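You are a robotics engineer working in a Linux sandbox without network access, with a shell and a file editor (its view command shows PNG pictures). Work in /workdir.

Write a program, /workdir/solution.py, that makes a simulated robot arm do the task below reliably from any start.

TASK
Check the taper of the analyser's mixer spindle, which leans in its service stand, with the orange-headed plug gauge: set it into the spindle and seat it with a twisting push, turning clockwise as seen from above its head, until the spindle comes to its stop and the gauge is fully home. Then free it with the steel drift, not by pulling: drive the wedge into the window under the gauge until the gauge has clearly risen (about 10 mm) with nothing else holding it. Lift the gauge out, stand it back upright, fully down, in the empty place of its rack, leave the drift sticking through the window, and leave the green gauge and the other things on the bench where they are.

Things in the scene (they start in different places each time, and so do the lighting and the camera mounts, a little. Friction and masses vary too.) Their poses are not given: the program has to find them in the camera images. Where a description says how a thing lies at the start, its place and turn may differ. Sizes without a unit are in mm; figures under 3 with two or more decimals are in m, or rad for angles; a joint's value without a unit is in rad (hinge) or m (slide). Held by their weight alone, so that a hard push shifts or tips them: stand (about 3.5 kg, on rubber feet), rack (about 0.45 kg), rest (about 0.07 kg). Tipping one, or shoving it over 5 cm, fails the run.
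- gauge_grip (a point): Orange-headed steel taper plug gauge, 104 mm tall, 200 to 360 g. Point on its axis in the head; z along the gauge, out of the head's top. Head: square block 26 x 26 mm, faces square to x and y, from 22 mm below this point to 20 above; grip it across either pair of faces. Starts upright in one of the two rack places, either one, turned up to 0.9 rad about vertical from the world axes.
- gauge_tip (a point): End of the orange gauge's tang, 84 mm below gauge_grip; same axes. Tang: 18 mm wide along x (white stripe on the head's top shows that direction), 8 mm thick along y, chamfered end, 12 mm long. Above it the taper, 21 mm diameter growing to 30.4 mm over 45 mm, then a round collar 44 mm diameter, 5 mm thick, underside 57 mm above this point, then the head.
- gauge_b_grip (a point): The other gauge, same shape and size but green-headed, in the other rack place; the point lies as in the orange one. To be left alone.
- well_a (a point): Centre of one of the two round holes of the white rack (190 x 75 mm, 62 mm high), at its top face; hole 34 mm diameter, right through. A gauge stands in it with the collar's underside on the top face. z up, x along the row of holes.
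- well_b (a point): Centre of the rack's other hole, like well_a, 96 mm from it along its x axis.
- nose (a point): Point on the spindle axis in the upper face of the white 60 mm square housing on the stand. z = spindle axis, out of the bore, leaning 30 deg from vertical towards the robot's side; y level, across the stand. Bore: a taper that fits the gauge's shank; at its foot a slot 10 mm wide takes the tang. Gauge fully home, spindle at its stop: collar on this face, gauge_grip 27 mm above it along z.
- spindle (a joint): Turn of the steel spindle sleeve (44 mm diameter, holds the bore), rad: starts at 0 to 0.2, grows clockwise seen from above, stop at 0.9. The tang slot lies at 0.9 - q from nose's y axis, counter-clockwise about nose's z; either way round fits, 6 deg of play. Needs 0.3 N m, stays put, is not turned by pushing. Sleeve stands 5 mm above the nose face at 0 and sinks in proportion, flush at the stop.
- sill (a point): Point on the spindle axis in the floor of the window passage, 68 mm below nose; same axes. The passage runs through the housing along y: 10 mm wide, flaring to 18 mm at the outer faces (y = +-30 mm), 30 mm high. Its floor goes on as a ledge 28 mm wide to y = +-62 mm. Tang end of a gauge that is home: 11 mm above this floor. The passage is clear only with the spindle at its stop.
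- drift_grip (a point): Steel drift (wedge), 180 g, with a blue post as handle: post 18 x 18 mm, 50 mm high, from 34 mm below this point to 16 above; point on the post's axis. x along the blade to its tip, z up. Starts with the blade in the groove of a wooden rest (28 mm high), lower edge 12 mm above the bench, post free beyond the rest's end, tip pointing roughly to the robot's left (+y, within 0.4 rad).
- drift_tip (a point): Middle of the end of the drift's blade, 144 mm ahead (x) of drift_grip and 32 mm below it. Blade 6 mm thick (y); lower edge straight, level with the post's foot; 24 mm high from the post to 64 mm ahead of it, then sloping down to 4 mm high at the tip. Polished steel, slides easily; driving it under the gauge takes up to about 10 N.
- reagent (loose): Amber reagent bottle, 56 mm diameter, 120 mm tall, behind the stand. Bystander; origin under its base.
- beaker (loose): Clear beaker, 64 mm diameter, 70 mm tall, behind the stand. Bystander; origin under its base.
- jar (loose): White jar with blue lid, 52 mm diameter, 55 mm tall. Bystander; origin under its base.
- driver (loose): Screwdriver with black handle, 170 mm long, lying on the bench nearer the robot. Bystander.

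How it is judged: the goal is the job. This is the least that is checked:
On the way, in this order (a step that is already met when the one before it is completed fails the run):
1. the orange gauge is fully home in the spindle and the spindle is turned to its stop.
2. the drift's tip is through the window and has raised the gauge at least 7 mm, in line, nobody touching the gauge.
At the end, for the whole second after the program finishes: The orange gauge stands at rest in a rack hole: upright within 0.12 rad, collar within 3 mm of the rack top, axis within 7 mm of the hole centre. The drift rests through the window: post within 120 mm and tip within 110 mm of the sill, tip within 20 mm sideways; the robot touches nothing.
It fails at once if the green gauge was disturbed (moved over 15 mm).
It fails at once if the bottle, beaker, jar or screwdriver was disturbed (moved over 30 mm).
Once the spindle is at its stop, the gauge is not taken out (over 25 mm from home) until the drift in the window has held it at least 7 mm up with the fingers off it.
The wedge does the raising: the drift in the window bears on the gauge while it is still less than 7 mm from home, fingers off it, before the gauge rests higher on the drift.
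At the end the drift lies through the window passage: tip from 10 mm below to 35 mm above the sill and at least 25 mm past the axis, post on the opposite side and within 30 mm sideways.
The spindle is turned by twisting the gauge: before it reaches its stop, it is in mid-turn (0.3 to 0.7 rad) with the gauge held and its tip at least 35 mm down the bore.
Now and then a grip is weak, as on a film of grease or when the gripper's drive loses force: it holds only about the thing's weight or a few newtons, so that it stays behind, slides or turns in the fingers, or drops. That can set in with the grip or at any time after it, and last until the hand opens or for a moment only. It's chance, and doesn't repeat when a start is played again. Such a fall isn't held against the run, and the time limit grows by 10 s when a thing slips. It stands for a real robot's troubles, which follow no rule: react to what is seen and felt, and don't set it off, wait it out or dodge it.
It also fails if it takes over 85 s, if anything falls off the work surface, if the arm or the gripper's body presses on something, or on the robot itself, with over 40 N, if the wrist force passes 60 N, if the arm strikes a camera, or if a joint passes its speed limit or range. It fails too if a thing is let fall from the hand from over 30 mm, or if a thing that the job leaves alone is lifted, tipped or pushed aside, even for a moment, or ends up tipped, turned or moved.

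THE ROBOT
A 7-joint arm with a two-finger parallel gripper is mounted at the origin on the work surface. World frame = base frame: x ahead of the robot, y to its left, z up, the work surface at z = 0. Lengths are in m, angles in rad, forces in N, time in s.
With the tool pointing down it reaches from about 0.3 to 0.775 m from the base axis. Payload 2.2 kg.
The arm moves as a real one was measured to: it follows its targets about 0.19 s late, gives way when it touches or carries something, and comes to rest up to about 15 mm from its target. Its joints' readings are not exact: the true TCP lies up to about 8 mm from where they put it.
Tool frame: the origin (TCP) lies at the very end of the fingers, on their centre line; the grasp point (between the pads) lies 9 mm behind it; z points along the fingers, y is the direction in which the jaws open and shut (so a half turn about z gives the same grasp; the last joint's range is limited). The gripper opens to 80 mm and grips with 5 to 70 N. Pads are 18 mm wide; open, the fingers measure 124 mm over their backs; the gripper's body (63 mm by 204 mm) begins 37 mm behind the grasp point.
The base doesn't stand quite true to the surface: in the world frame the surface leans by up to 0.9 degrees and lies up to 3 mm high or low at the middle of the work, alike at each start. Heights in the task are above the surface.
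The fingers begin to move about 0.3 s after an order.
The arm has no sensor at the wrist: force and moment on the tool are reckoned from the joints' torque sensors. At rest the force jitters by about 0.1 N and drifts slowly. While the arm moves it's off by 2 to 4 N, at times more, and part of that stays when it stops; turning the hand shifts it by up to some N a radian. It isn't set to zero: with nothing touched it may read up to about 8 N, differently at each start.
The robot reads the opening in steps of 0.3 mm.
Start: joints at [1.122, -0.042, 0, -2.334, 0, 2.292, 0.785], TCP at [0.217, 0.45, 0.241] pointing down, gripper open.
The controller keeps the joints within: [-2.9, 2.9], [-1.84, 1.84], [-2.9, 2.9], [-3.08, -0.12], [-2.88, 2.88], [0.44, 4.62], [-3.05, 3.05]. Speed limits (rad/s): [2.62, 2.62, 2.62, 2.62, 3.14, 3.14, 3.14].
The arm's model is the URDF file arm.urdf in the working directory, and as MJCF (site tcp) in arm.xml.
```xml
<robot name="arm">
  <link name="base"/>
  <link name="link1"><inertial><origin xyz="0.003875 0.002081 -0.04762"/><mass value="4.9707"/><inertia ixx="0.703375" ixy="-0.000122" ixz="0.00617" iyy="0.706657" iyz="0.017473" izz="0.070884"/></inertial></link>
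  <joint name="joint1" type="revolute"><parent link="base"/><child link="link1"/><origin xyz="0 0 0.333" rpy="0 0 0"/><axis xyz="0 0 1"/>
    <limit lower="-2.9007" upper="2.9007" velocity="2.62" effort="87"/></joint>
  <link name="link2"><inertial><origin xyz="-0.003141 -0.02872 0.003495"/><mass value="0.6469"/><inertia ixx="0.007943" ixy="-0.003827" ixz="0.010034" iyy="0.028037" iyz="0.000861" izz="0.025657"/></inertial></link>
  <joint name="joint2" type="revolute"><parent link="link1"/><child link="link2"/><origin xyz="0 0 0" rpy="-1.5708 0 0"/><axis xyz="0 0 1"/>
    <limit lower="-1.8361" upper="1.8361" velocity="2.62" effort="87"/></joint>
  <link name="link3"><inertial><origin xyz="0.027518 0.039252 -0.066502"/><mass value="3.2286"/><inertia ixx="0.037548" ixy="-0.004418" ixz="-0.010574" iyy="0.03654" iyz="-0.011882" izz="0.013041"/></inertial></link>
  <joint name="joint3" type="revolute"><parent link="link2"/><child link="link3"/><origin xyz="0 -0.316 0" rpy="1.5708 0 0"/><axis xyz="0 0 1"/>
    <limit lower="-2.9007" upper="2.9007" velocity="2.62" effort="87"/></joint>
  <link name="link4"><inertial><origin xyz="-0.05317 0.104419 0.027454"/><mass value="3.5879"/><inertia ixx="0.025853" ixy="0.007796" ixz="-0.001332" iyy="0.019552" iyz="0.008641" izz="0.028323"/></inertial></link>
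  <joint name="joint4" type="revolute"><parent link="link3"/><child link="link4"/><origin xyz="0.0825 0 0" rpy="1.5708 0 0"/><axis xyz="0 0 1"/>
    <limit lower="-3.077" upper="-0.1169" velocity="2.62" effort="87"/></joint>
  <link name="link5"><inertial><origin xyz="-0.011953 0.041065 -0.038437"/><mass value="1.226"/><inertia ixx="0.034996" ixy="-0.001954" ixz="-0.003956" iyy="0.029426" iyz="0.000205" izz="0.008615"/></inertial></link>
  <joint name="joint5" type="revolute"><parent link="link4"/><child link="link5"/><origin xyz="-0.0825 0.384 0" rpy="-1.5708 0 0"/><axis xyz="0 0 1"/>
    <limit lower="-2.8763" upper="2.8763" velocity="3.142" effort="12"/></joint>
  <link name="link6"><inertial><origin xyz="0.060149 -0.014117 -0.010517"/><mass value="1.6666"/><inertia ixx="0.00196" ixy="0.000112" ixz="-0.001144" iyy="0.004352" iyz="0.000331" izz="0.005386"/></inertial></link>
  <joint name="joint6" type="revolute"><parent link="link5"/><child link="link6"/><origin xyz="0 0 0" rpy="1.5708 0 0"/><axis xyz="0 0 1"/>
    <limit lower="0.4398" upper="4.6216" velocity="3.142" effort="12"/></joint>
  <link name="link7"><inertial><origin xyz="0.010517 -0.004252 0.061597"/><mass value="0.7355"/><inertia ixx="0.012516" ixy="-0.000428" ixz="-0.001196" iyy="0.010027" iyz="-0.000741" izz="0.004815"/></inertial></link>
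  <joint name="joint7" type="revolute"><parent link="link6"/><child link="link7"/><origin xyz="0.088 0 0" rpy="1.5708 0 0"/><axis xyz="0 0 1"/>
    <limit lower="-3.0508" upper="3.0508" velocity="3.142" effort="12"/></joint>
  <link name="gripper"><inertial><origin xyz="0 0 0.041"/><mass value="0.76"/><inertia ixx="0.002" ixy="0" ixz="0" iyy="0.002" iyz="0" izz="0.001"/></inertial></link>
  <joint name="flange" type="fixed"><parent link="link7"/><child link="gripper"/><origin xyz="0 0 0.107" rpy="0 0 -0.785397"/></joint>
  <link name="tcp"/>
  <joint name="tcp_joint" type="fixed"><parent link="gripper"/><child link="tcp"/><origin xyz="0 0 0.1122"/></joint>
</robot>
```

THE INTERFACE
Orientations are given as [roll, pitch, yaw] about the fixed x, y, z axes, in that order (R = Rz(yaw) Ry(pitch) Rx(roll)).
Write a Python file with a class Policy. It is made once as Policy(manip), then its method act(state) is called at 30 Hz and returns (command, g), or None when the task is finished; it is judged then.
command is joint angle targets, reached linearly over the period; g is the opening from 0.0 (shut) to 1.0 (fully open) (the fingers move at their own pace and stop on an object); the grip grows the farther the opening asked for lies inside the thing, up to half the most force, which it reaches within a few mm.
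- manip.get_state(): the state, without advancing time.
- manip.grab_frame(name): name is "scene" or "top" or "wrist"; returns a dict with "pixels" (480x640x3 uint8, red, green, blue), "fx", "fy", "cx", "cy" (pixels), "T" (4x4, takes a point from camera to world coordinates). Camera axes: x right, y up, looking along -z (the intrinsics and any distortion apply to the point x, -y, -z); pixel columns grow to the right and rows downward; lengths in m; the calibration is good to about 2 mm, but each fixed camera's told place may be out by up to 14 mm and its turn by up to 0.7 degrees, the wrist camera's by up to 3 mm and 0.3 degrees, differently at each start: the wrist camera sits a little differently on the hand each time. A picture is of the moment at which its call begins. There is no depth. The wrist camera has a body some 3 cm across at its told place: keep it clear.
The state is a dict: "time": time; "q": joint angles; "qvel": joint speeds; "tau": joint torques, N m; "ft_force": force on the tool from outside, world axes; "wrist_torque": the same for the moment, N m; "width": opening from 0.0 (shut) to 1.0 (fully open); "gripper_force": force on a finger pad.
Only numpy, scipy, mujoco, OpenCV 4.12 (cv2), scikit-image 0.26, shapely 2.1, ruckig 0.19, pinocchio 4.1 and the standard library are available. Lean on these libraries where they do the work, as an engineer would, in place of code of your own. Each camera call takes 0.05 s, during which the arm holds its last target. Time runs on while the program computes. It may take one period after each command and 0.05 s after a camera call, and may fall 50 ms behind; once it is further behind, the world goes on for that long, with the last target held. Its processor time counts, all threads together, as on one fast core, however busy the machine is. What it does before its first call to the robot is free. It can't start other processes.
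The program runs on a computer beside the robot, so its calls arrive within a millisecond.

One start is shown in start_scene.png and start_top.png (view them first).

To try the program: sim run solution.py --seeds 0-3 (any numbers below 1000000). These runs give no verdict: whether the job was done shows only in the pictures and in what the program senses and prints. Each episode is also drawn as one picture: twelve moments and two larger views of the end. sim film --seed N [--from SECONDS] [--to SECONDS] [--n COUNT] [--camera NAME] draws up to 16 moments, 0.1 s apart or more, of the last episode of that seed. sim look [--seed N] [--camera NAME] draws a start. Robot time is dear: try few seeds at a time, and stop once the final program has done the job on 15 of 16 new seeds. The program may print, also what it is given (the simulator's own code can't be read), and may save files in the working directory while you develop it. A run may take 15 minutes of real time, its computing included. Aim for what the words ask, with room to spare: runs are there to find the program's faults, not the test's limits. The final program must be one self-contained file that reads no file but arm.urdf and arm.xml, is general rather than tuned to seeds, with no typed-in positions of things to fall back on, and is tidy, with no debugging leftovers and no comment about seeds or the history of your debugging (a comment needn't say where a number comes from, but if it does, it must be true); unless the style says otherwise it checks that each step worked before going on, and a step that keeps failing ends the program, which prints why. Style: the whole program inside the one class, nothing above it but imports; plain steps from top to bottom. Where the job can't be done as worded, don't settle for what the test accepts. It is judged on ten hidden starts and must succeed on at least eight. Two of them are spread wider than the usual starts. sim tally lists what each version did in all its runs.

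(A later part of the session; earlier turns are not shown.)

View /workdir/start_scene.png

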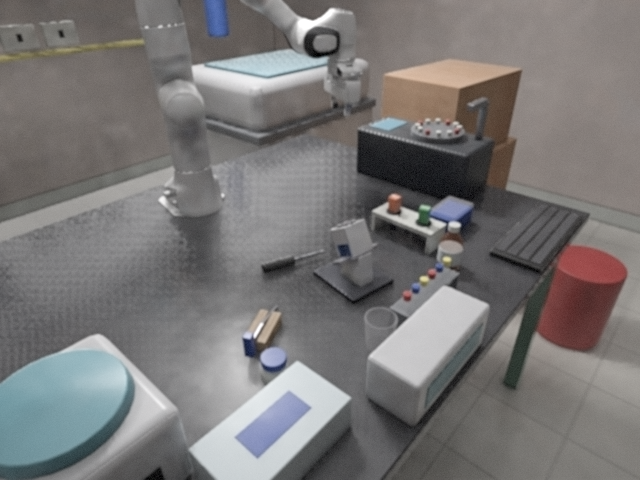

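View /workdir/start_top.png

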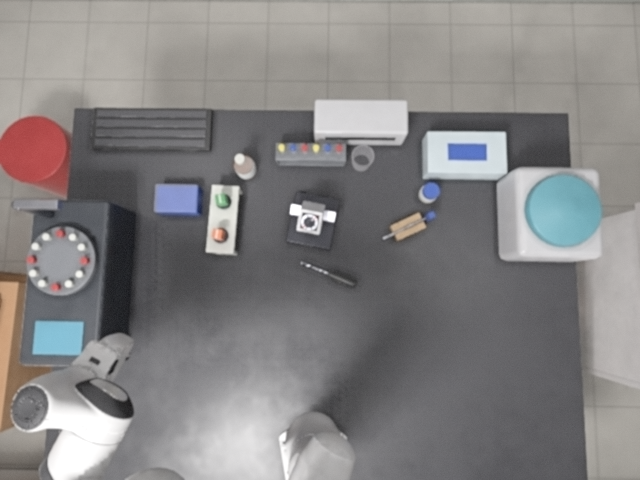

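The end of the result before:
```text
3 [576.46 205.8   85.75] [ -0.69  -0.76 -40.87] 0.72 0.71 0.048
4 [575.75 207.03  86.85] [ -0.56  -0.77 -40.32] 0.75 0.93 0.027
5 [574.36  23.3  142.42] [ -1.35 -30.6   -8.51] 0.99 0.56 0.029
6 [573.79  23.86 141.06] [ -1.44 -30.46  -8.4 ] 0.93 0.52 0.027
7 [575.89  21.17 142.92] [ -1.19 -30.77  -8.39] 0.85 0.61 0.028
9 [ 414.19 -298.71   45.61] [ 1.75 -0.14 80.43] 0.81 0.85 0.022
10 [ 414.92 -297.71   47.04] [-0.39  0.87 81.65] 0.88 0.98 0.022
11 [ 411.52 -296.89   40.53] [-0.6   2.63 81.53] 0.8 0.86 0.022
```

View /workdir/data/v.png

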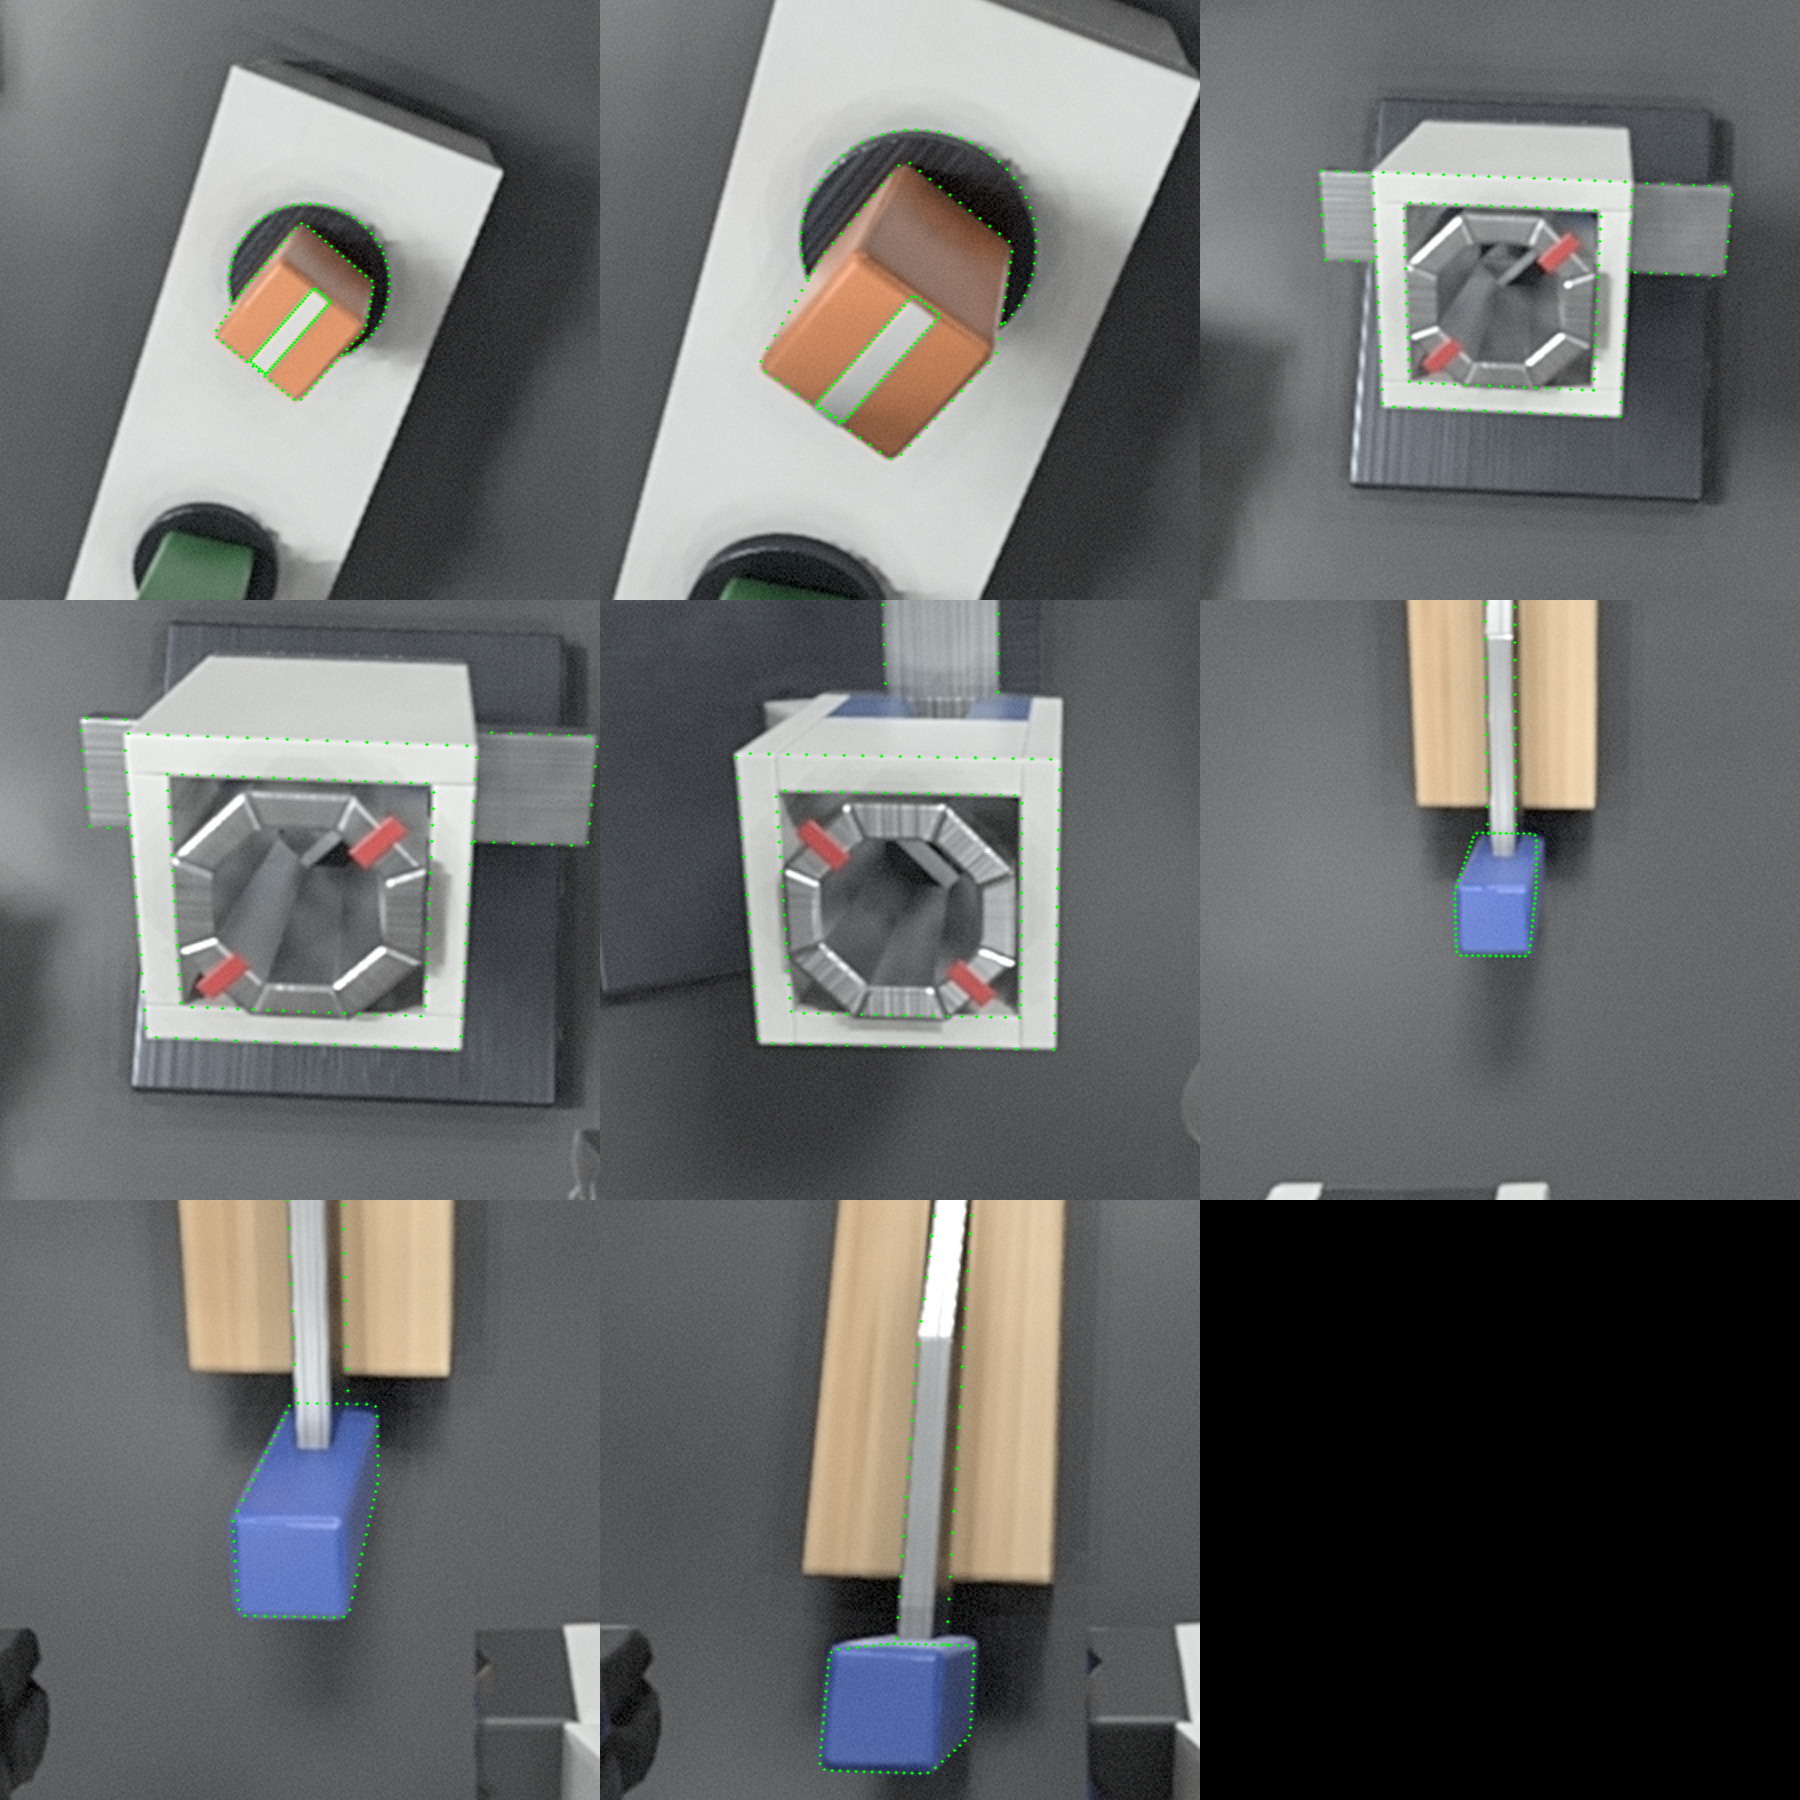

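```bash
cd /workdir; cat > solution.py <<'E'
from collections import deque
from types import SimpleNamespace

import cv2
import mujoco
import numpy as np
from numpy.linalg import inv, norm
from scipy.spatial.transform import Rotation


class Policy:
    """Seats the orange gauge in the spindle, frees it with the drift and puts it back in its rack.

    Poses are 4x4 matrices in the world frame. Steps are generators that yield once per control
    period and raise RuntimeError when a check fails.
    """

    DT = 1 / 30
    TRIES = 4

    # The arm acts like springs and dampers at the joints and at the flange, with dry friction.
    JOINT_SPRING = np.array([40.0, 30, 50, 25, 35, 25, 10])
    JOINT_DAMPER = np.array([5.5, 6.5, 6.2, 5.7, 3.8, 2.5, 1.25])
    JOINT_FRICTION = np.array([0.62, 0.94, 0.68, 0.6, 0.65, 0.68, 0.26])
    FLANGE_SPRING = np.repeat([400.0, 15], 3)
    FLANGE_DAMPER = np.repeat([37.0, 2], 3)
    JOINT_SPEED = np.array([2.62, 2.62, 2.62, 2.62, 3.14, 3.14, 3.14])

    PAD = 0.009          # grasp point behind the TCP
    RACK_TOP = 0.062
    STAND_HEIGHT = 0.14  # nose above the stand's feet, roughly
    LEAN = np.pi / 6
    COLLAR = 0.027       # underside of the collar below gauge_grip
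    GAUGE_TIP = 0.084    # end of the tang below gauge_grip
    SILL = 0.068         # floor of the window below the nose
    BLADE = 0.144        # tip of the drift ahead of drift_grip
    POST_FOOT = 0.034    # lower edge of the drift below drift_grip
    DRIVEN = 0.064       # tip of the drift past the spindle axis that raises the gauge by about 10 mm

    def __init__(self, manip):
        self.manip = manip
        self.arm = mujoco.MjModel.from_xml_path("arm.xml")
        self.arm_data = mujoco.MjData(self.arm)

        # A model is a list of convex parts, nearest first: corners, image channel, whether that
        # channel is higher (1) or lower (-1) inside or may be either (0), and whether the part hides later ones.
        box, disc = self.box, self.disc
        slope = np.array([(x, y, z) for x, z in ((64, -10), (144, -30)) for y in (-3, 3)]) / 1000
        self.gauge = SimpleNamespace(name="gauge", colour="orange", width=0.026, weight=2.7, model=[
            (box(-12.5, 12.5, -2.5, 2.5, 20, 20), "orange", -1, False),
            (box(-13, 13, -13, 13, -22, 20, 1.5), "orange", 1, True),
            (disc(22, -27, -22), "grey", 0, True)])
        self.drift = SimpleNamespace(name="drift", colour="blue", width=0.018, weight=1.8, model=[
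            (box(-9, 9, -9, 9, -34, 16, 1.5), "blue", 1, True),
            (box(9, 64, -3, 3, -10, -10), "grey", 0, False),
            (slope, "grey", 0, False)])
        self.stand = SimpleNamespace(name="stand", model=[
            (box(-30, 30, -30, 30, 0, 0), "grey", 1, False),
            (box(-23, 23, -23, 23, 0, 0), "grey", -1, False),
            (box(-30, 30, -30, 30, -68, 0), None, 0, True),
            (box(-14, 14, -62, 62, -68, -68), "grey", 0, False)])
        self.rack = SimpleNamespace(name="rack", model=[
            (box(-47, 143, -37.5, 37.5, 0, 0), "grey", 1, False),
            (disc(17, 0), "grey", -1, False)])

        self.held = None          # the thing between the fingers
        self.in_hand = None       # its pose in the tool frame
        self.jaw_offset = 0.0     # middle of the jaws along tool y, as the wrist camera sees it
        self.opening = 0.75
        self.soft = False         # give way to contact instead of correcting errors
        self.push = np.zeros(3)   # force to exert at the TCP
        self.trim = np.array([0, -1.1, 0, 0.8, 0.1, 0.2, 0])
        self.steps = self.job()

    def act(self, state):
        self.state = state
        self.hand = self.kinematics(state["q"])[0]
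        try:
            next(self.steps)
        except StopIteration:
            return None
        except RuntimeError as why:
            print(f"Stopped: {why}")
            return None
        return self.servo(), self.opening

    # ---------------------------------------------------------------- the job

    def job(self):
        self.stay()
        self.survey()
        yield from self.attempt("seat the gauge", self.seat_gauge)
        yield from self.attempt("drive the drift", self.drive_drift)
        yield from self.attempt("put the gauge back", self.return_gauge)
        print("Done: gauge seated, freed with the drift and back in its rack.")

    def attempt(self, name, step):
        yield from step()

    def survey(self):
        """Rough poses of everything from the top camera."""
        self.mount = inv(self.hand) @ self.manip.grab_frame("wrist")["T"]
        frame = self.manip.grab_frame("top")
        heads = [(orange, green) for orange in self.spots(frame, "orange", 0.1, 0.018, 0.055)
                 for green in self.spots(frame, "green", 0.1, 0.012, 0.055)]
        drifts = [(post, rest) for post in self.spots(frame, "blue", 0.05, 0.012, 0.036)
                  for rest in self.spots(frame, "wood", 0.028, 0.04, 0.09)]
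        orange, green = self.best_pair(heads, 0.096, "the two gauges")
        post, rest = self.best_pair(drifts, 0.066, "the drift on its rest")
        self.rack.pose = self.pose([*orange[:2], self.RACK_TOP], [0, 0, self.bearing(green - orange)])
        self.gauge.pose = self.pose([*orange[:2], self.RACK_TOP + self.COLLAR])
        self.drift.pose = self.pose([*post[:2], 0.012 + self.POST_FOOT], [0, 0, self.bearing(rest - post)])
        self.stand.pose = self.find_housing(frame)

    def seat_gauge(self):
        gauge, stand = self.gauge, self.stand
        yield from self.find_gauge_in_rack()
        yield from self.grasp(gauge, self.gauge_grasp_in_rack())
        yield from self.lift([0, 0, 1], 0.025)
        yield from self.move(self.shifted(self.goal, [0, 0, 0.09]))

        slot = 0.8
        over = self.holding_at(self.in_spindle(0.1, slot))
        if (inv(stand.pose) @ over)[1, 0] < 0:
            self.in_hand = self.in_hand @ self.pose(rpy=[0, 0, np.pi])
            over = self.holding_at(self.in_spindle(0.1, slot))
        yield from self.move(over @ self.pose([-0.045, 0.01, 0]), arc=0.02)
        frame = yield from self.look()
        self.check_grip(frame)
        slot = self.find_spindle(frame)
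        yield from self.move(self.holding_at(self.in_spindle(0.072, slot)))
        self.check_grip((yield from self.look()))

        yield from self.move(self.holding_at(self.in_spindle(0.04, slot)), speed=0.5)
        self.soft = True
        yield from self.move(self.holding_at(self.in_spindle(0.0, slot)), speed=0.35)
        yield from self.press(-8 * stand.pose[:3, 2])
        if self.held_in(stand.pose)[2, 3] - self.COLLAR > 0.009:
            raise RuntimeError("the tang did not enter its slot")
        yield from self.twist_to_stop(slot)
        yield from self.release()
        yield from self.move(self.goal @ self.pose([0, 0, -0.06]))

        yield from self.move(self.viewing(stand.pose[:3, 3], self.in_window(0) @ self.drift_grasp(), 0.21))
        rise = yield from self.measure_rise()
        if rise > 0.0025:
            raise RuntimeError(f"the gauge stands {1000 * rise:.0f} mm short of home")

    def twist_to_stop(self, slot):
        """Turn the gauge clockwise until the spindle's stop is felt, then ease off."""
        axis = self.stand.pose[:3, 2]
        unloaded = self.state["wrist_torque"] @ axis
        turn, rate = slot, 0.0
        while turn > -0.2:
            rate = min(rate + 0.08, 0.8 if turn > 0.1 else 0.25)
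            turn -= rate * self.DT
            self.goal = self.holding_at(self.in_spindle(0, turn))
            yield
            if turn < 0.05 and self.state["wrist_torque"] @ axis - unloaded > 0.9:
                break
        yield from self.wait(0.2)
        yield from self.move(self.holding_at(self.in_spindle(0, -0.03)))

    def drive_drift(self):
        drift, stand = self.drift, self.stand
        yield from self.find_drift_on_rest()
        yield from self.grasp(drift, drift.pose @ self.drift_grasp())
        yield from self.lift([0, 0, 1], 0.035)

        yield from self.move(self.holding_at(self.in_window(-0.075, 0.02)))
        yield from self.move(self.holding_at(self.in_window(-0.045, 0.006)))
        self.check_grip((yield from self.look()))
        yield from self.move(self.holding_at(self.in_window(-0.015, 0.002)), speed=0.4)
        yield from self.drive_wedge()
        yield from self.release()
        yield from self.move(self.shifted(self.goal, 0.1 * stand.pose[:3, 2]))

        yield from self.move(self.viewing(stand.pose[:3, 3], self.in_spindle(0, 0) @ self.gauge_grasp(0), 0.21))
        rise = yield from self.measure_rise()
        if rise < 0.008:
            raise RuntimeError(f"the gauge has risen by only {1000 * rise:.0f} mm")

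    def drive_wedge(self):
        """Slide the drift along the window's floor, adding force for as long as it lags."""
        _, across, axis = self.stand.pose[:3, :3].T
        self.soft = True
        tip, force = self.drift_depth(), 0.0
        for _ in range(int(5 / self.DT)):
            tip = min(tip + 0.035 * self.DT, self.DRIVEN)
            self.goal = self.holding_at(self.in_window(tip))
            force = np.clip(force + 1200 * (self.lag() @ across) * self.DT, 0, 20)
            self.push = force * across - 2 * np.clip(tip / 0.04, 0, 1) * axis
            yield
            if self.drift_depth() > self.DRIVEN - 0.002:
                return
        raise RuntimeError("the drift is stuck in the window")

    def return_gauge(self):
        gauge, stand, rack = self.gauge, self.stand, self.rack
        yield from self.grasp(gauge, gauge.pose @ self.gauge_grasp(0))
        self.soft = True
        yield from self.lift(stand.pose[:3, 2], 0.02)
        self.soft = False
        yield from self.move(self.shifted(self.goal, 0.055 * stand.pose[:3, 2]))

        def in_rack(height):
            return self.pose(rack.pose[:3, 3] + [0, 0, self.COLLAR + height], [0, 0, np.pi / 2])

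        yield from self.move(self.holding_at(in_rack(0.125)) @ self.pose([-0.035, 0, 0]), arc=0.03)
        frame = yield from self.look()
        self.check_grip(frame)
        self.locate(frame, rack, [0.008, 0.008, 0.005, 0.01, 0.01, 0.1], 0.4)
        yield from self.move(self.holding_at(in_rack(0.068)))
        self.check_grip((yield from self.look()))
        yield from self.move(self.holding_at(in_rack(0.035)), speed=0.5)
        self.soft = True
        yield from self.move(self.holding_at(in_rack(0)), speed=0.4)
        yield from self.press(np.array([0, 0, -5.0]))
        yield from self.release()
        yield from self.move(self.goal @ self.pose([0, 0, -0.07]))
        frame = yield from self.look()
        self.locate(frame, gauge, [0.005, 0.005, 0.005, 0.05, 0.05, 0.1], 0.4)

    # ---------------------------------------------------------------- finding things

    def find_gauge_in_rack(self):
        gauge, rough = self.gauge, self.gauge.pose[:3, 3].copy()
        yield from self.move(self.viewing(rough, self.pose(rpy=[np.pi, 0, np.pi / 2]), 0.21))
        frame = yield from self.look()
        head = self.nearest(self.spots(frame, "orange", rough[2] + 0.01, 0.015, 0.06), rough, "the orange gauge")
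        guesses = [self.pose([*head[:2], rough[2]], [0, 0, yaw]) for yaw in np.arange(0, np.pi, np.pi / 6)]
        self.locate(frame, gauge, [0.01, 0.01, 0.008, 0.01, 0.01, 0.4], 0.45, guesses)
        for thing in (self.rack, self.stand, self.drift):
            thing.pose[:3, 3] += gauge.pose[:3, 3] - rough

    def gauge_grasp_in_rack(self):
        """The grasp that keeps the long side of the gripper's body clear of the stand."""
        grasps = [self.gauge.pose @ self.gauge_grasp(k * np.pi / 2) for k in range(4)]

        def cost(hand):
            x, y = np.abs(inv(hand) @ self.stand.pose)[:2, 3]
            clearance = np.hypot(max(x - 0.032, 0), max(y - 0.102, 0)) - 0.042
            return 40 * max(0.03 - clearance, 0) - hand[1, 0]

        return min(grasps, key=cost)

    def find_spindle(self, frame):
        """Locate the stand and return the slot's turn from the nose's y axis, shown by two red marks."""
        stand = self.stand

        def marks():
            sleeve = stand.pose @ self.pose([0, 0, 0.005])
            pixels = [blob.mean(axis=0) for blob in self.blobs(frame, "red") if len(blob) > 20]
            spots = [self.on_plane(frame, pixel, sleeve) for pixel in pixels]
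            spots = [spot for spot in spots if norm(spot - sleeve[:3, 3]) < 0.07]
            ends = self.best_pair([(a, b) for a in spots for b in spots], 0.039, "the marks on the sleeve")
            return np.mean(ends, axis=0) - sleeve[:3, 3], (ends[1] - ends[0]) @ sleeve[:3, :3]

        stand.pose[:3, 3] += marks()[0]
        guesses = [self.turned(stand.pose, [0, 0, yaw]) for yaw in (-0.15, 0, 0.15)]
        self.locate(frame, stand, [0.01, 0.01, 0.01, 0.01, 0.01, 0.2], 0.5, guesses)
        return (self.bearing(marks()[1]) - np.pi / 2 + 0.7) % np.pi - 0.7

    def measure_rise(self):
        """How far the gauge in the spindle stands above home."""
        frame = yield from self.look()
        self.locate(frame, self.stand, [0.005, 0.005, 0.005, 0.01, 0.01, 0.02], 0.3)
        guesses = [self.in_spindle(height, 0) for height in (0, 0.01)]
        self.locate(frame, self.gauge, [0.0007, 0.0007, 0.01, 0.015, 0.015, 0.2], 0.4, guesses, self.stand.pose)
        return (inv(self.stand.pose) @ self.gauge.pose)[2, 3] - self.COLLAR

    def find_drift_on_rest(self):
        drift = self.drift
        middle = (drift.pose @ [0.05, 0, 0, 1])[:3]
        yield from self.move(self.viewing(middle, drift.pose @ self.drift_grasp(), 0.23), arc=0.03)
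        frame = yield from self.look()
        rough = drift.pose[:3, 3]
        post = self.nearest(self.spots(frame, "blue", rough[2] + 0.01, 0.012, 0.04), rough, "the drift's post")
        rest = self.nearest(self.spots(frame, "wood", 0.028, 0.04, 0.09), post, "the drift's rest", 0.1)
        guesses = [self.pose([*post[:2], rough[2]], [0, 0, self.bearing(rest - post) + yaw]) for yaw in (-0.05, 0, 0.05)]
        self.locate(frame, drift, [0.01, 0.01, 0.006, 0.01, 0.01, 0.1], 0.45, guesses)

    def find_housing(self, frame):
        """Match the white square frame of the nose against the part of the top view within reach."""
        grey = self.channel(frame, "grey")
        ahead = np.array([0.55, 0, self.STAND_HEIGHT])
        best = (0, None)
        for yaw in np.arange(-0.45, 0.5, 0.15):
            nose = self.pose(ahead, [0, -self.LEAN, yaw])
            centre = self.project(frame, nose, np.zeros((1, 3)))
            template = np.zeros((27, 27), np.uint8)
            for (corners, *_), shade in zip(self.stand.model, (255, 60)):
                hull = cv2.convexHull(((self.project(frame, nose, corners) - centre + 13) * 16).astype(np.int32))
                cv2.fillConvexPoly(template, hull, shade, cv2.LINE_AA, 4)
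            match = cv2.matchTemplate(grey, cv2.GaussianBlur(template.astype(np.float32), (0, 0), 1.3), cv2.TM_CCOEFF_NORMED)
            for v, u in np.argwhere((match == cv2.dilate(match, np.ones((9, 9)))) & (match > max(best[0], 0.4))):
                spot = self.on_plane(frame, (u + 13, v + 13), self.pose(ahead))
                if self.in_reach(spot) and match[v, u] > best[0]:
                    best = (match[v, u], self.pose(spot, [0, -self.LEAN, yaw]))
        if best[1] is None:
            raise RuntimeError("cannot see the spindle housing")
        return best[1]

    # ---------------------------------------------------------------- gripping

    def grasp(self, thing, hand):
        hand = hand @ self.pose([0, -self.jaw_offset, 0])
        self.opening = (thing.width + 0.03) / 0.08
        yield from self.move(hand @ self.pose([0, 0, -0.05]))
        frame = yield from self.look()
        grip = inv(thing.pose) @ hand
        self.locate(frame, thing, [0.003, 0.003, 0.0015, 0.005, 0.005, 0.03], 0.35)
        yield from self.move(thing.pose @ grip)
        self.opening = 0.0
        yield from self.wait(0.4)
        self.soft = True
        yield from self.wait(0.55)
        self.stay()
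        if abs(0.08 * self.state["width"] - thing.width) > 0.004:
            raise RuntimeError(f"the fingers did not close on the {thing.name}")
        self.held, self.in_hand = thing, inv(self.hand) @ thing.pose
        self.in_hand = self.squared(self.in_hand)
        self.in_hand, _ = self.see_in_hand((yield from self.look()), [0.002, 0.003, 0.001, 0.004, 0.008, 0.004])
        self.jaw_offset = self.in_hand[1, 3]

    def squared(self, in_hand):
        """The pose a thing takes when the jaws turn its faces flat against the pads."""
        face = in_hand[:3, np.argmax(np.abs(in_hand[1, :2]))]
        return self.turned(in_hand, np.cross(face * np.sign(face[1]), [0, 1, 0]))

    def see_in_hand(self, frame, spread):
        hand = frame["T"] @ inv(self.mount)
        pose, score = self.fit(frame, self.held.model, hand @ self.in_hand, spread, hand)
        return inv(hand) @ pose, score

    def check_grip(self, frame):
        seen, score = self.see_in_hand(frame, [0.002, 0.001, 0.002, 0.004, 0.02, 0.004])
        change = inv(self.in_hand) @ seen
        if score < 0.25 or norm(change[:3, 3]) > 0.004 or self.angle(change) > 0.07:
            raise RuntimeError(f"the {self.held.name} slipped in the fingers")

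    def lift(self, direction, height):
        yield from self.move(self.shifted(self.goal, height * np.array(direction)))
        self.check_grip((yield from self.look()))

    def press(self, force):
        start = self.push
        for share in np.linspace(0, 1, 9):
            self.push = start + share * (force - start)
            yield
        yield from self.wait(0.25)

    def release(self):
        self.held.pose = self.hand @ self.in_hand
        self.opening = (self.held.width + 0.03) / 0.08
        self.stay()
        self.soft = True
        yield from self.wait(0.3)
        self.held = None
        yield from self.wait(0.4)
        self.stay()

    # ---------------------------------------------------------------- poses

    def gauge_grasp(self, yaw):
        """The hand in the gauge's frame."""
        return self.pose([0, 0, 0.001], [np.pi, 0, yaw]) @ self.pose([0, 0, self.PAD])

    def drift_grasp(self):
        """The hand in the drift's frame, leaning back so that its camera stays clear of the gauge."""
        return self.pose([0, 0, 0.004], [np.pi, -np.pi / 6, 0]) @ self.pose([0, 0, self.PAD])

    def in_spindle(self, height, turn):
        """The gauge at a height above home, its tang turned from the nose's y axis."""
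        return self.stand.pose @ self.pose([0, 0, self.COLLAR + height], [0, 0, np.pi / 2 + turn])

    def in_window(self, tip, height=0.0):
        """The drift with its tip so far past the spindle axis, at a height above the window's floor."""
        return self.stand.pose @ self.pose([0, tip - self.BLADE, self.POST_FOOT - self.SILL + height], [0, 0, np.pi / 2])

    def holding_at(self, pose):
        return pose @ inv(self.in_hand)

    def held_in(self, frame_pose):
        return inv(frame_pose) @ self.hand @ self.in_hand

    def drift_depth(self):
        return (self.held_in(self.stand.pose) @ [self.BLADE, 0, 0, 1])[1]

    def viewing(self, point, hand, distance):
        """The hand, turned as given, with the point straight ahead of its camera."""
        camera = hand @ self.mount
        return self.shifted(hand, point + distance * camera[:3, 2] - camera[:3, 3])

    @staticmethod
    def pose(xyz=(0, 0, 0), rpy=(0, 0, 0)):
        T = np.eye(4)
        T[:3, :3], T[:3, 3] = Rotation.from_euler("xyz", rpy).as_matrix(), xyz
        return T

    @staticmethod
    def shifted(T, offset):
        T = T.copy()
        T[:3, 3] += offset
        return T

    @staticmethod
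    def turned(T, rotvec):
        T = T.copy()
        T[:3, :3] = Rotation.from_rotvec(rotvec).as_matrix() @ T[:3, :3]
        return T

    @staticmethod
    def between(start, end):
        """Offset and rotation vector that take one pose to another."""
        return end[:3, 3] - start[:3, 3], Rotation.from_matrix(end[:3, :3] @ start[:3, :3].T).as_rotvec()

    @staticmethod
    def angle(T):
        return Rotation.from_matrix(T[:3, :3]).magnitude()

    @staticmethod
    def bearing(vector):
        return np.arctan2(vector[1], vector[0])

    @staticmethod
    def in_reach(point):
        return 0.25 < norm(point[:2]) < 0.78 and point[0] > 0.15

    # ---------------------------------------------------------------- motion

    def move(self, goal, speed=1.0, arc=0.0):
        """Smooth straight move of the TCP, bowed upwards by arc."""
        start = self.goal
        offset, turn = self.between(start, goal)
        duration = max(1.9 * np.sqrt(norm(offset)), norm(offset) / 0.3, 0.3 + norm(turn) / 1.1) / speed
        for t in np.linspace(0, 1, int(duration / self.DT) + 2)[1:]:
            s = t ** 3 * (10 - 15 * t + 6 * t * t)
            self.goal = self.turned(self.shifted(start, s * offset + [0, 0, 4 * arc * s * (1 - s)]), s * turn)
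            yield
            if norm(self.lag()) > 0.025:
                raise RuntimeError("the hand is blocked")

    def wait(self, seconds):
        for _ in range(round(seconds / self.DT)):
            yield

    def look(self):
        """A wrist picture, taken once the arm has come to rest."""
        yield from self.wait(0.13)
        for _ in range(15):
            if np.abs(self.state["qvel"]).max() < 0.03:
                break
            yield
        return self.manip.grab_frame("wrist")

    def stay(self):
        """Take the present pose as the goal and hold it firmly."""
        self.goal, self.soft, self.push = self.hand, False, np.zeros(3)
        self.path = deque([self.state["q"].copy()] * 5, maxlen=5)

    def lag(self):
        """How far the TCP is behind where it should be by now."""
        return self.kinematics(self.path[-3])[0][:3, 3] - self.hand[:3, 3]

    def kinematics(self, q):
        """TCP pose and the Jacobians of the TCP and the flange."""
        arm, data = self.arm, self.arm_data
        data.qpos[:] = q
        mujoco.mj_kinematics(arm, data)
        mujoco.mj_comPos(arm, data)
        T, tcp, flange = np.eye(4), np.zeros((6, 7)), np.zeros((6, 7))
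        T[:3, :3], T[:3, 3] = data.site("tcp").xmat.reshape(3, 3), data.site("tcp").xpos
        mujoco.mj_jacSite(arm, data, tcp[:3], tcp[3:], arm.site("tcp").id)
        mujoco.mj_jacBody(arm, data, flange[:3], flange[3:], arm.body("gripper").id)
        return T, tcp, flange

    def next_joints(self):
        """Joint angles for the goal; while moving, the spare freedom steers towards an untwisted elbow."""
        last = self.path[-1]
        q = last.copy()
        for _ in range(2):
            T, J, _ = self.kinematics(q)
            error = np.concatenate(self.between(T, self.goal))
            solve = J.T @ inv(J @ J.T + 1e-4 * np.eye(6))
            untwist = -q * [0, 0, 1, 0, 0.3, 0, 0] * (4 * norm(error[:3]) + norm(error[3:]))
            q += solve @ error + untwist - solve @ J @ untwist
        q = np.clip(q, self.arm.jnt_range[:, 0] + 0.08, self.arm.jnt_range[:, 1] - 0.08)
        return last + (q - last) / max(1, np.max(np.abs(q - last) / (0.65 * self.JOINT_SPEED * self.DT)))

    def servo(self):
        """Joint targets that make the springy arm follow the goal, three periods late."""
        self.path.append(self.next_joints())
        path = np.array(self.path)
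        speeds = np.diff(path, axis=0) / self.DT
        speed, acceleration = speeds[-1], (speeds[-1] - speeds[-2]) / self.DT
        error = 0.9 * path[1] + 0.1 * path[2] - self.state["q"]
        speed_error = speeds[:2].mean(axis=0) - self.state["qvel"]
        if self.soft:
            error = speed_error = np.zeros(7)

        _, tcp, flange = self.kinematics(path[-1])
        spring = np.diag(self.JOINT_SPRING) + flange.T * self.FLANGE_SPRING @ flange
        damper = np.diag(self.JOINT_DAMPER) + flange.T * self.FLANGE_DAMPER @ flange
        inertia = np.zeros(7)
        mujoco.mj_makeM(self.arm, self.arm_data)
        mujoco.mj_mulM(self.arm, self.arm_data, inertia, acceleration)
        self.trim = np.clip(self.trim + 2 * spring @ error * self.DT, -6, 6)
        torque = (inertia + self.trim
                  + damper @ (speed + acceleration * self.DT / 2 + 0.4 * speed_error)
                  + self.JOINT_FRICTION * np.clip((speed + 10 * error + 0.8 * speed_error) / 0.02, -1, 1)
                  + tcp[:3].T @ (self.push + [0, 0, self.held.weight if self.held else 0]))
        target = path[-1] + 0.6 * error + np.linalg.solve(spring, torque)
        return np.clip(target, self.arm.jnt_range[:, 0] + 0.02, self.arm.jnt_range[:, 1] - 0.02)

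    # ---------------------------------------------------------------- vision

    def blobs(self, frame, colour):
        """Pixels of each patch of a colour."""
        hue, tolerance, saturation = {"orange": (9, 4, 60), "wood": (17, 4, 45), "red": (179, 5, 80),
                                      "green": (65, 15, 45), "blue": (114, 10, 65)}[colour]
        h, s, v = cv2.split(cv2.cvtColor(cv2.GaussianBlur(frame["pixels"], (0, 0), 0.8), cv2.COLOR_RGB2HSV))
        mask = (np.abs((h.astype(np.int16) - hue + 90) % 180 - 90) <= tolerance) & (s > saturation) & (v > 50)
        size = int(0.012 * frame["fx"] / frame["T"][2, 3]) | 1
        mask = cv2.morphologyEx(mask.astype(np.uint8), cv2.MORPH_CLOSE, np.ones((size, size)) if colour != "red" else None)
        _, labels, stats, _ = cv2.connectedComponentsWithStats(mask)
        return [np.argwhere(labels[y:y + h, x:x + w] == k)[:, ::-1] + [x, y]
                for k, (x, y, w, h, area) in enumerate(stats) if k and area >= 12]

    def spots(self, frame, colour, height, smallest, largest):
        """Places within reach, at the given height, of the patches of a colour and size."""
        found = []
        for blob in self.blobs(frame, colour):
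            spot = self.on_plane(frame, blob.mean(axis=0), self.pose([0, 0, height]))
            size = np.sqrt(len(blob)) * (frame["T"][:3, 3] - spot) @ frame["T"][:3, 2] / frame["fx"]
            if smallest < size < largest and self.in_reach(spot):
                found.append(spot)
        return found

    @staticmethod
    def best_pair(pairs, distance, what):
        misfits = [abs(norm(a - b) - distance) for a, b in pairs]
        if not pairs or min(misfits) > 0.35 * distance:
            raise RuntimeError(f"cannot see {what}")
        return pairs[np.argmin(misfits)]

    @staticmethod
    def nearest(spots, point, what, within=0.06):
        distances = [norm(spot - point) for spot in spots]
        if not spots or min(distances) > within:
            raise RuntimeError(f"cannot see {what}")
        return spots[np.argmin(distances)]

    def locate(self, frame, thing, spread, least_score, guesses=None, axes=np.eye(4)):
        """Update a thing's pose with the best fit from the guesses, or from its last pose."""
        fits = [self.fit(frame, thing.model, guess, spread, axes) for guess in guesses or [thing.pose]]
        pose, score = max(fits, key=lambda fit: fit[1])
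        if score < least_score:
            raise RuntimeError(f"cannot make out the {thing.name}")
        thing.pose = pose

    def fit(self, frame, model, guess, spread, axes):
        """Pull a model's outline onto the edges in a picture.

        spread is how far the guess may be out along and about the given axes.
        Returns the pose and the share of the outline that lies on an edge.
        """
        def moved(x):
            return self.turned(self.shifted(guess, axes[:3, :3] @ x[:3]), axes[:3, :3] @ x[3:])

        def gaps(x):
            return ((self.project(frame, moved(x), points) - edges) * normals).sum(axis=1)

        x, prior = np.zeros(6), np.diag(1 / np.square(spread))
        for reach in (20, 14, 9, 6, 4, 3):
            T = moved(x)
            parts = [(points, normals, np.full(len(points), abs(sign)),
                      *self.find_edges(self.channel(frame, colour), self.project(frame, T, points), normals, sign, reach))
                     for points, normals, colour, sign in self.outline(frame, model, T)]
            if not parts:
                return guess, 0.0
            points, normals, signed, edges, strength = map(np.concatenate, zip(*parts))
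            gap, step = gaps(x), np.zeros(6)
            J = np.stack([(gaps(x + d) - gap) / 1e-5 for d in 1e-5 * np.eye(6)], axis=1)
            for _ in range(4):
                weight = strength / (1 + ((gap + J @ step) / (0.3 * reach)) ** 2) / 4
                step = -np.linalg.solve(J.T * weight @ J + prior, J.T * weight @ gap + prior @ x)
            x = x + step
        on_edge = (np.abs(gaps(x)) < 2.5) * strength * signed
        return moved(x), on_edge.sum() / (64 * sum(sign != 0 for _, _, sign, _ in model))

    def outline(self, frame, model, T):
        """For each part, the visible ones of 64 points round its silhouette and their outward image normals."""
        hidden = np.zeros(frame["pixels"].shape[:2], np.uint8)
        for corners, colour, sign, solid in model:
            pixels = self.project(frame, T, corners)
            hull = cv2.convexHull(pixels.astype(np.float32), returnPoints=False)[:, 0]
            hull = np.r_[hull, hull[0]]
            sides = np.diff(pixels[hull], axis=0)
            lengths = norm(sides, axis=1) + 1e-9
            along = np.r_[0, np.cumsum(lengths)]
            marks = (np.arange(64) + 0.5) / 64 * along[-1]
            side = np.searchsorted(along, marks) - 1
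            points = np.stack([np.interp(marks, along, corners[hull, k]) for k in range(3)], axis=1)
            normals = sides[side, ::-1] * [1, -1] / lengths[side, None]
            u, v = self.project(frame, T, points).T.astype(int)
            seen = (u > 3) & (u < hidden.shape[1] - 4) & (v > 3) & (v < hidden.shape[0] - 4)
            seen[seen] = hidden[v[seen], u[seen]] == 0
            if colour and seen.any():
                yield points[seen], normals[seen], colour, sign
            if solid:
                cv2.fillConvexPoly(hidden, pixels[hull].astype(np.int32), 1)

    @staticmethod
    def find_edges(image, pixels, normals, sign, reach):
        """The clearest edge along each normal, and its strength from 0 to 1."""
        steps = np.arange(-reach - 2, reach + 3)
        grid = (pixels[:, None] + steps[:, None] * normals[:, None]).astype(np.float32)
        profile = cv2.remap(image, grid, None, cv2.INTER_LINEAR, borderMode=cv2.BORDER_REPLICATE)
        fall = profile[:, :-2] - profile[:, 2:]
        fall = fall * sign if sign else np.abs(fall)
        left, middle, right = fall[:, :-2], fall[:, 1:-1], fall[:, 2:]
        peaks = np.where((middle >= left) & (middle > right), middle, 0)
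        best = np.arange(len(pixels)), np.argmax(peaks / (1 + (steps[2:-2] / reach) ** 2), axis=1)
        bend = np.minimum(left[best] - 2 * middle[best] + right[best], -1e-6)
        offset = steps[2:-2][best[1]] + np.clip(0.5 * (left[best] - right[best]) / bend, -0.5, 0.5)
        return pixels + offset[:, None] * normals, np.clip(peaks[best] / 0.08 - 0.6, 0, 1)

    @staticmethod
    def channel(frame, name):
        if name not in frame:
            r, g, b = cv2.split(cv2.GaussianBlur(frame["pixels"].astype(np.float32), (0, 0), 1.0))
            orange = 6 * (r - b) / (r + g + b + 60)
            frame.update(grey=(r + g + b) / 300, orange=orange, blue=-orange)
        return frame[name]

    @staticmethod
    def project(frame, T, points):
        to_camera = inv(frame["T"]) @ T
        x, y, z = (points @ to_camera[:3, :3].T + to_camera[:3, 3]).T
        depth = np.maximum(-z, 0.01)
        return np.c_[frame["cx"] + frame["fx"] * x / depth, frame["cy"] - frame["fy"] * y / depth]

    @staticmethod
    def on_plane(frame, pixel, plane):
        """Where a pixel's ray meets the x-y plane of a pose."""
        eye = frame["T"][:3, 3]
        ray = frame["T"][:3, :3] @ [(pixel[0] - frame["cx"]) / frame["fx"], (frame["cy"] - pixel[1]) / frame["fy"], -1]
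        return eye + ray * ((plane[:3, 3] - eye) @ plane[:3, 2]) / (ray @ plane[:3, 2])

    @staticmethod
    def box(x0, x1, y0, y1, z0, z1, rounding=0.0):
        """Corner points, in m, of a box given in mm."""
        corners = np.array([(x, y, z) for x in (x0 + rounding, x1 - rounding)
                            for y in (y0 + rounding, y1 - rounding) for z in (z0 + rounding, z1 - rounding)])
        ball = np.array([d for d in np.ndindex(3, 3, 3) if d != (1, 1, 1)]) - 1.0
        ball *= rounding / norm(ball, axis=1, keepdims=True)
        return np.unique((corners[:, None] + ball).reshape(-1, 3), axis=0) / 1000

    @staticmethod
    def disc(radius, *heights):
        """Rim points, in m, of a disc given in mm."""
        turns = np.linspace(0, 2 * np.pi, 48, endpoint=False)
        return np.array([(radius * np.cos(a), radius * np.sin(a), z) for a in turns for z in heights]) / 1000
E
cat > dev/wrap.py <<'E'

# ---- development logging wrapper
import pickle, hashlib
Base = Policy
class Tap:
    def __init__(s, m, p): s.m, s.p = m, p
    def get_state(s): return s.m.get_state()
    def grab_frame(s, n):
        f = s.m.grab_frame(n); f['id'] = len(s.p.frames)
        s.p.frames.append(dict(f, name=n, t=s.p.state['time'], fits=[])); return f
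class Policy(Base):
    def __init__(s, m):
        s.frames, s.log = [], []
        super().__init__(Tap(m, s))
    def show(s, T): return f"{np.round(T[:3,3]*1e3,1)} {np.round(Rotation.from_matrix(T[:3,:3]).as_euler('xyz',degrees=True),1)}"
    def fit(s, frame, model, guess, spread, axes, *a, **k):
        T, sc = super().fit(frame, model, guess, spread, axes, *a, **k)
        nm = [n for n in ('gauge','drift','stand','rack') if getattr(s,n).model is model]
        s.frames[frame['id']]['fits'].append((nm[0] if nm else '?', guess.copy(), spread, axes, T.copy(), sc)); return T, sc
    def locate(s, frame, thing, *a, **k):
        try: return super().locate(frame, thing, *a, **k)
        finally: print(f"{s.state['time']:.1f} #{frame['id']} {thing.name} {s.show(thing.pose)} sc", round(max(f[5] for f in s.frames[frame['id']]['fits'] if f[0]==thing.name),2))
    def see_in_hand(s, frame, *a, **k):
        r = super().see_in_hand(frame, *a, **k); d = s.between(s.in_hand, r[0])
        print(f"{s.state['time']:.1f} #{frame['id']}   hand {s.held.name} d={np.round(d[0]*1e3,1)} {np.round(np.degrees(d[1]),1)} sc {r[1]:.2f} w {s.state['width']*80:.1f} f {s.state['gripper_force']:.0f}"); return r
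    def measure_rise(s):
        r = yield from super().measure_rise(); print('   RISE', s.show(inv(s.stand.pose)@s.gauge.pose@s.pose([0,0,-s.COLLAR],[0,0,-np.pi/2]))); return r
    def act(s, st):
        np.set_printoptions(suppress=True)
        try: r = super().act(st)
        except Exception:
            import traceback; print(traceback.format_exc()); r = None
        if r is not None:
            s.log.append(dict(st, cmd=r[0], g=r[1], goal=s.goal, hand=s.hand, lag=s.lag(), soft=s.soft, push=s.push, trim=s.trim, stand=s.stand.pose.copy(), inh=s.in_hand))
        if r is None or st['time'] > 84 and len(s.log) % 60 == 0:
            tag = hashlib.md5(s.frames[1]['T'].tobytes()).hexdigest()[:4]
            pickle.dump((s.log, s.frames), open(f'/workdir/data/run_{tag}.pkl', 'wb')); print('saved', tag)
        return r
E
cat > dev/go.sh <<'E'
#!/bin/bash
cd /workdir; cat solution.py dev/wrap.py $2 > dev/logged.py; sim run dev/logged.py --seeds $1
E
chmod +x dev/go.sh
cat > dev/t.py <<'E'
import sys,pickle,time,cv2,numpy as np;sys.path.insert(0,'.');sys.path.insert(0,'dev')
from solution import Policy
from scipy.spatial.transform import Rotation
from vis import draw
np.set_printoptions(precision=3,suppress=True)
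l,f=pickle.load(open('data/p1.pkl','rb'))
class M:
    def grab_frame(s,n): return dict(f[0],pixels=s.im) if n=='top' else f[2]
m=M();P=Policy(m);P.hand=P.kinematics(l[0][0]['q'])[0]
for i in range(2,14):
    m.im=cv2.imread(f'pics/look_{i}.png')[...,::-1].copy();t=time.time()
    try:P.survey()
    except RuntimeError as e: print(i,e);continue
    print(i,[(x.pose[:2,3],round(P.bearing(x.pose[:,0]),2).item()) for x in(P.rack,P.stand,P.drift)],round(time.time()-t,2))
ims=[]
for k in(5,6,7):
    P.stand.pose=P.pose([.586,.027,.14],[0,-np.pi/6,0]);print(P.find_spindle(f[k]),P.stand.pose[:3,3])
for k in (9,10,11):
    P.drift.pose=P.pose([.414,-.298,.046],[0,0,1.42]);P.locate(f[k],P.drift,[.01,.01,.006,.01,.01,.1],0);print(P.drift.pose[:3,3],Rotation.from_matrix(P.drift.pose[:3,:3]).as_euler('xyz',True))
    ims.append(draw(P,f[k],P.drift.model,P.drift.pose)[:,250:750])
cv2.imwrite('data/v.png',np.hstack(ims))
E
python3 dev/t.py
```

View /workdir/data/v.png

```text
2 [(array([0.446, 0.216]), -0.07), (array([0.593, 0.067]), 0.15), (array([ 0.579, -0.294]), 2.18)] 0.07
3 [(array([0.582, 0.208]), 2.85), (array([0.586, 0.027]), -0.15), (array([ 0.426, -0.286]), 1.42)] 0.06
4 [(array([0.565, 0.224]), -0.33), (array([0.613, 0.033]), -0.0), (array([ 0.557, -0.3  ]), 1.73)] 0.06
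5 [(array([0.451, 0.226]), -0.32), (array([0.619, 0.022]), -0.15), (array([ 0.566, -0.363]), 2.07)] 0.05
6 [(array([0.504, 0.36 ]), 2.87), (array([0.623, 0.063]), -0.0), (array([ 0.633, -0.307]), 1.53)] 0.05
7 [(array([0.53, 0.33]), -2.94), (array([ 0.765, -0.14 ]), 0.45), (array([ 0.421, -0.215]), 1.51)] 0.05
8 [(array([0.37 , 0.279]), 0.21), (array([0.61 , 0.046]), -0.0), (array([ 0.42 , -0.375]), 1.09)] 0.06
9 [(array([0.59 , 0.222]), 3.04), (array([0.59 , 0.078]), 0.15), (array([ 0.547, -0.3  ]), 2.01)] 0.05
10 [(array([0.567, 0.311]), -2.71), (array([0.616, 0.022]), 0.15), (array([ 0.599, -0.385]), 1.2)] 0.05
11 [(array([0.521, 0.218]), 0.23), (array([0.646, 0.023]), -0.15), (array([ 0.475, -0.412]), 1.4)] 0.05
12 [(array([0.383, 0.35 ]), 0.14), (array([0.618, 0.036]), -0.15), (array([ 0.504, -0.292]), 1.56)] 0.05
13 [(array([0.404, 0.371]), -0.34), (array([0.585, 0.072]), -0.0), (array([ 0.432, -0.412]), 1.29)] 0.05
0.7795806303286126 [0.574 0.023 0.143]
0.7764828544221358 [0.574 0.024 0.141]
0.7845288638367918 [0.576 0.021 0.143]
[ 0.416 -0.297  0.049] [-0.147 -0.14  80.956]
[ 0.416 -0.296  0.05 ] [-0.475  0.31  81.284]
[ 0.413 -0.295  0.048] [-0.642  0.211 81.051]
```

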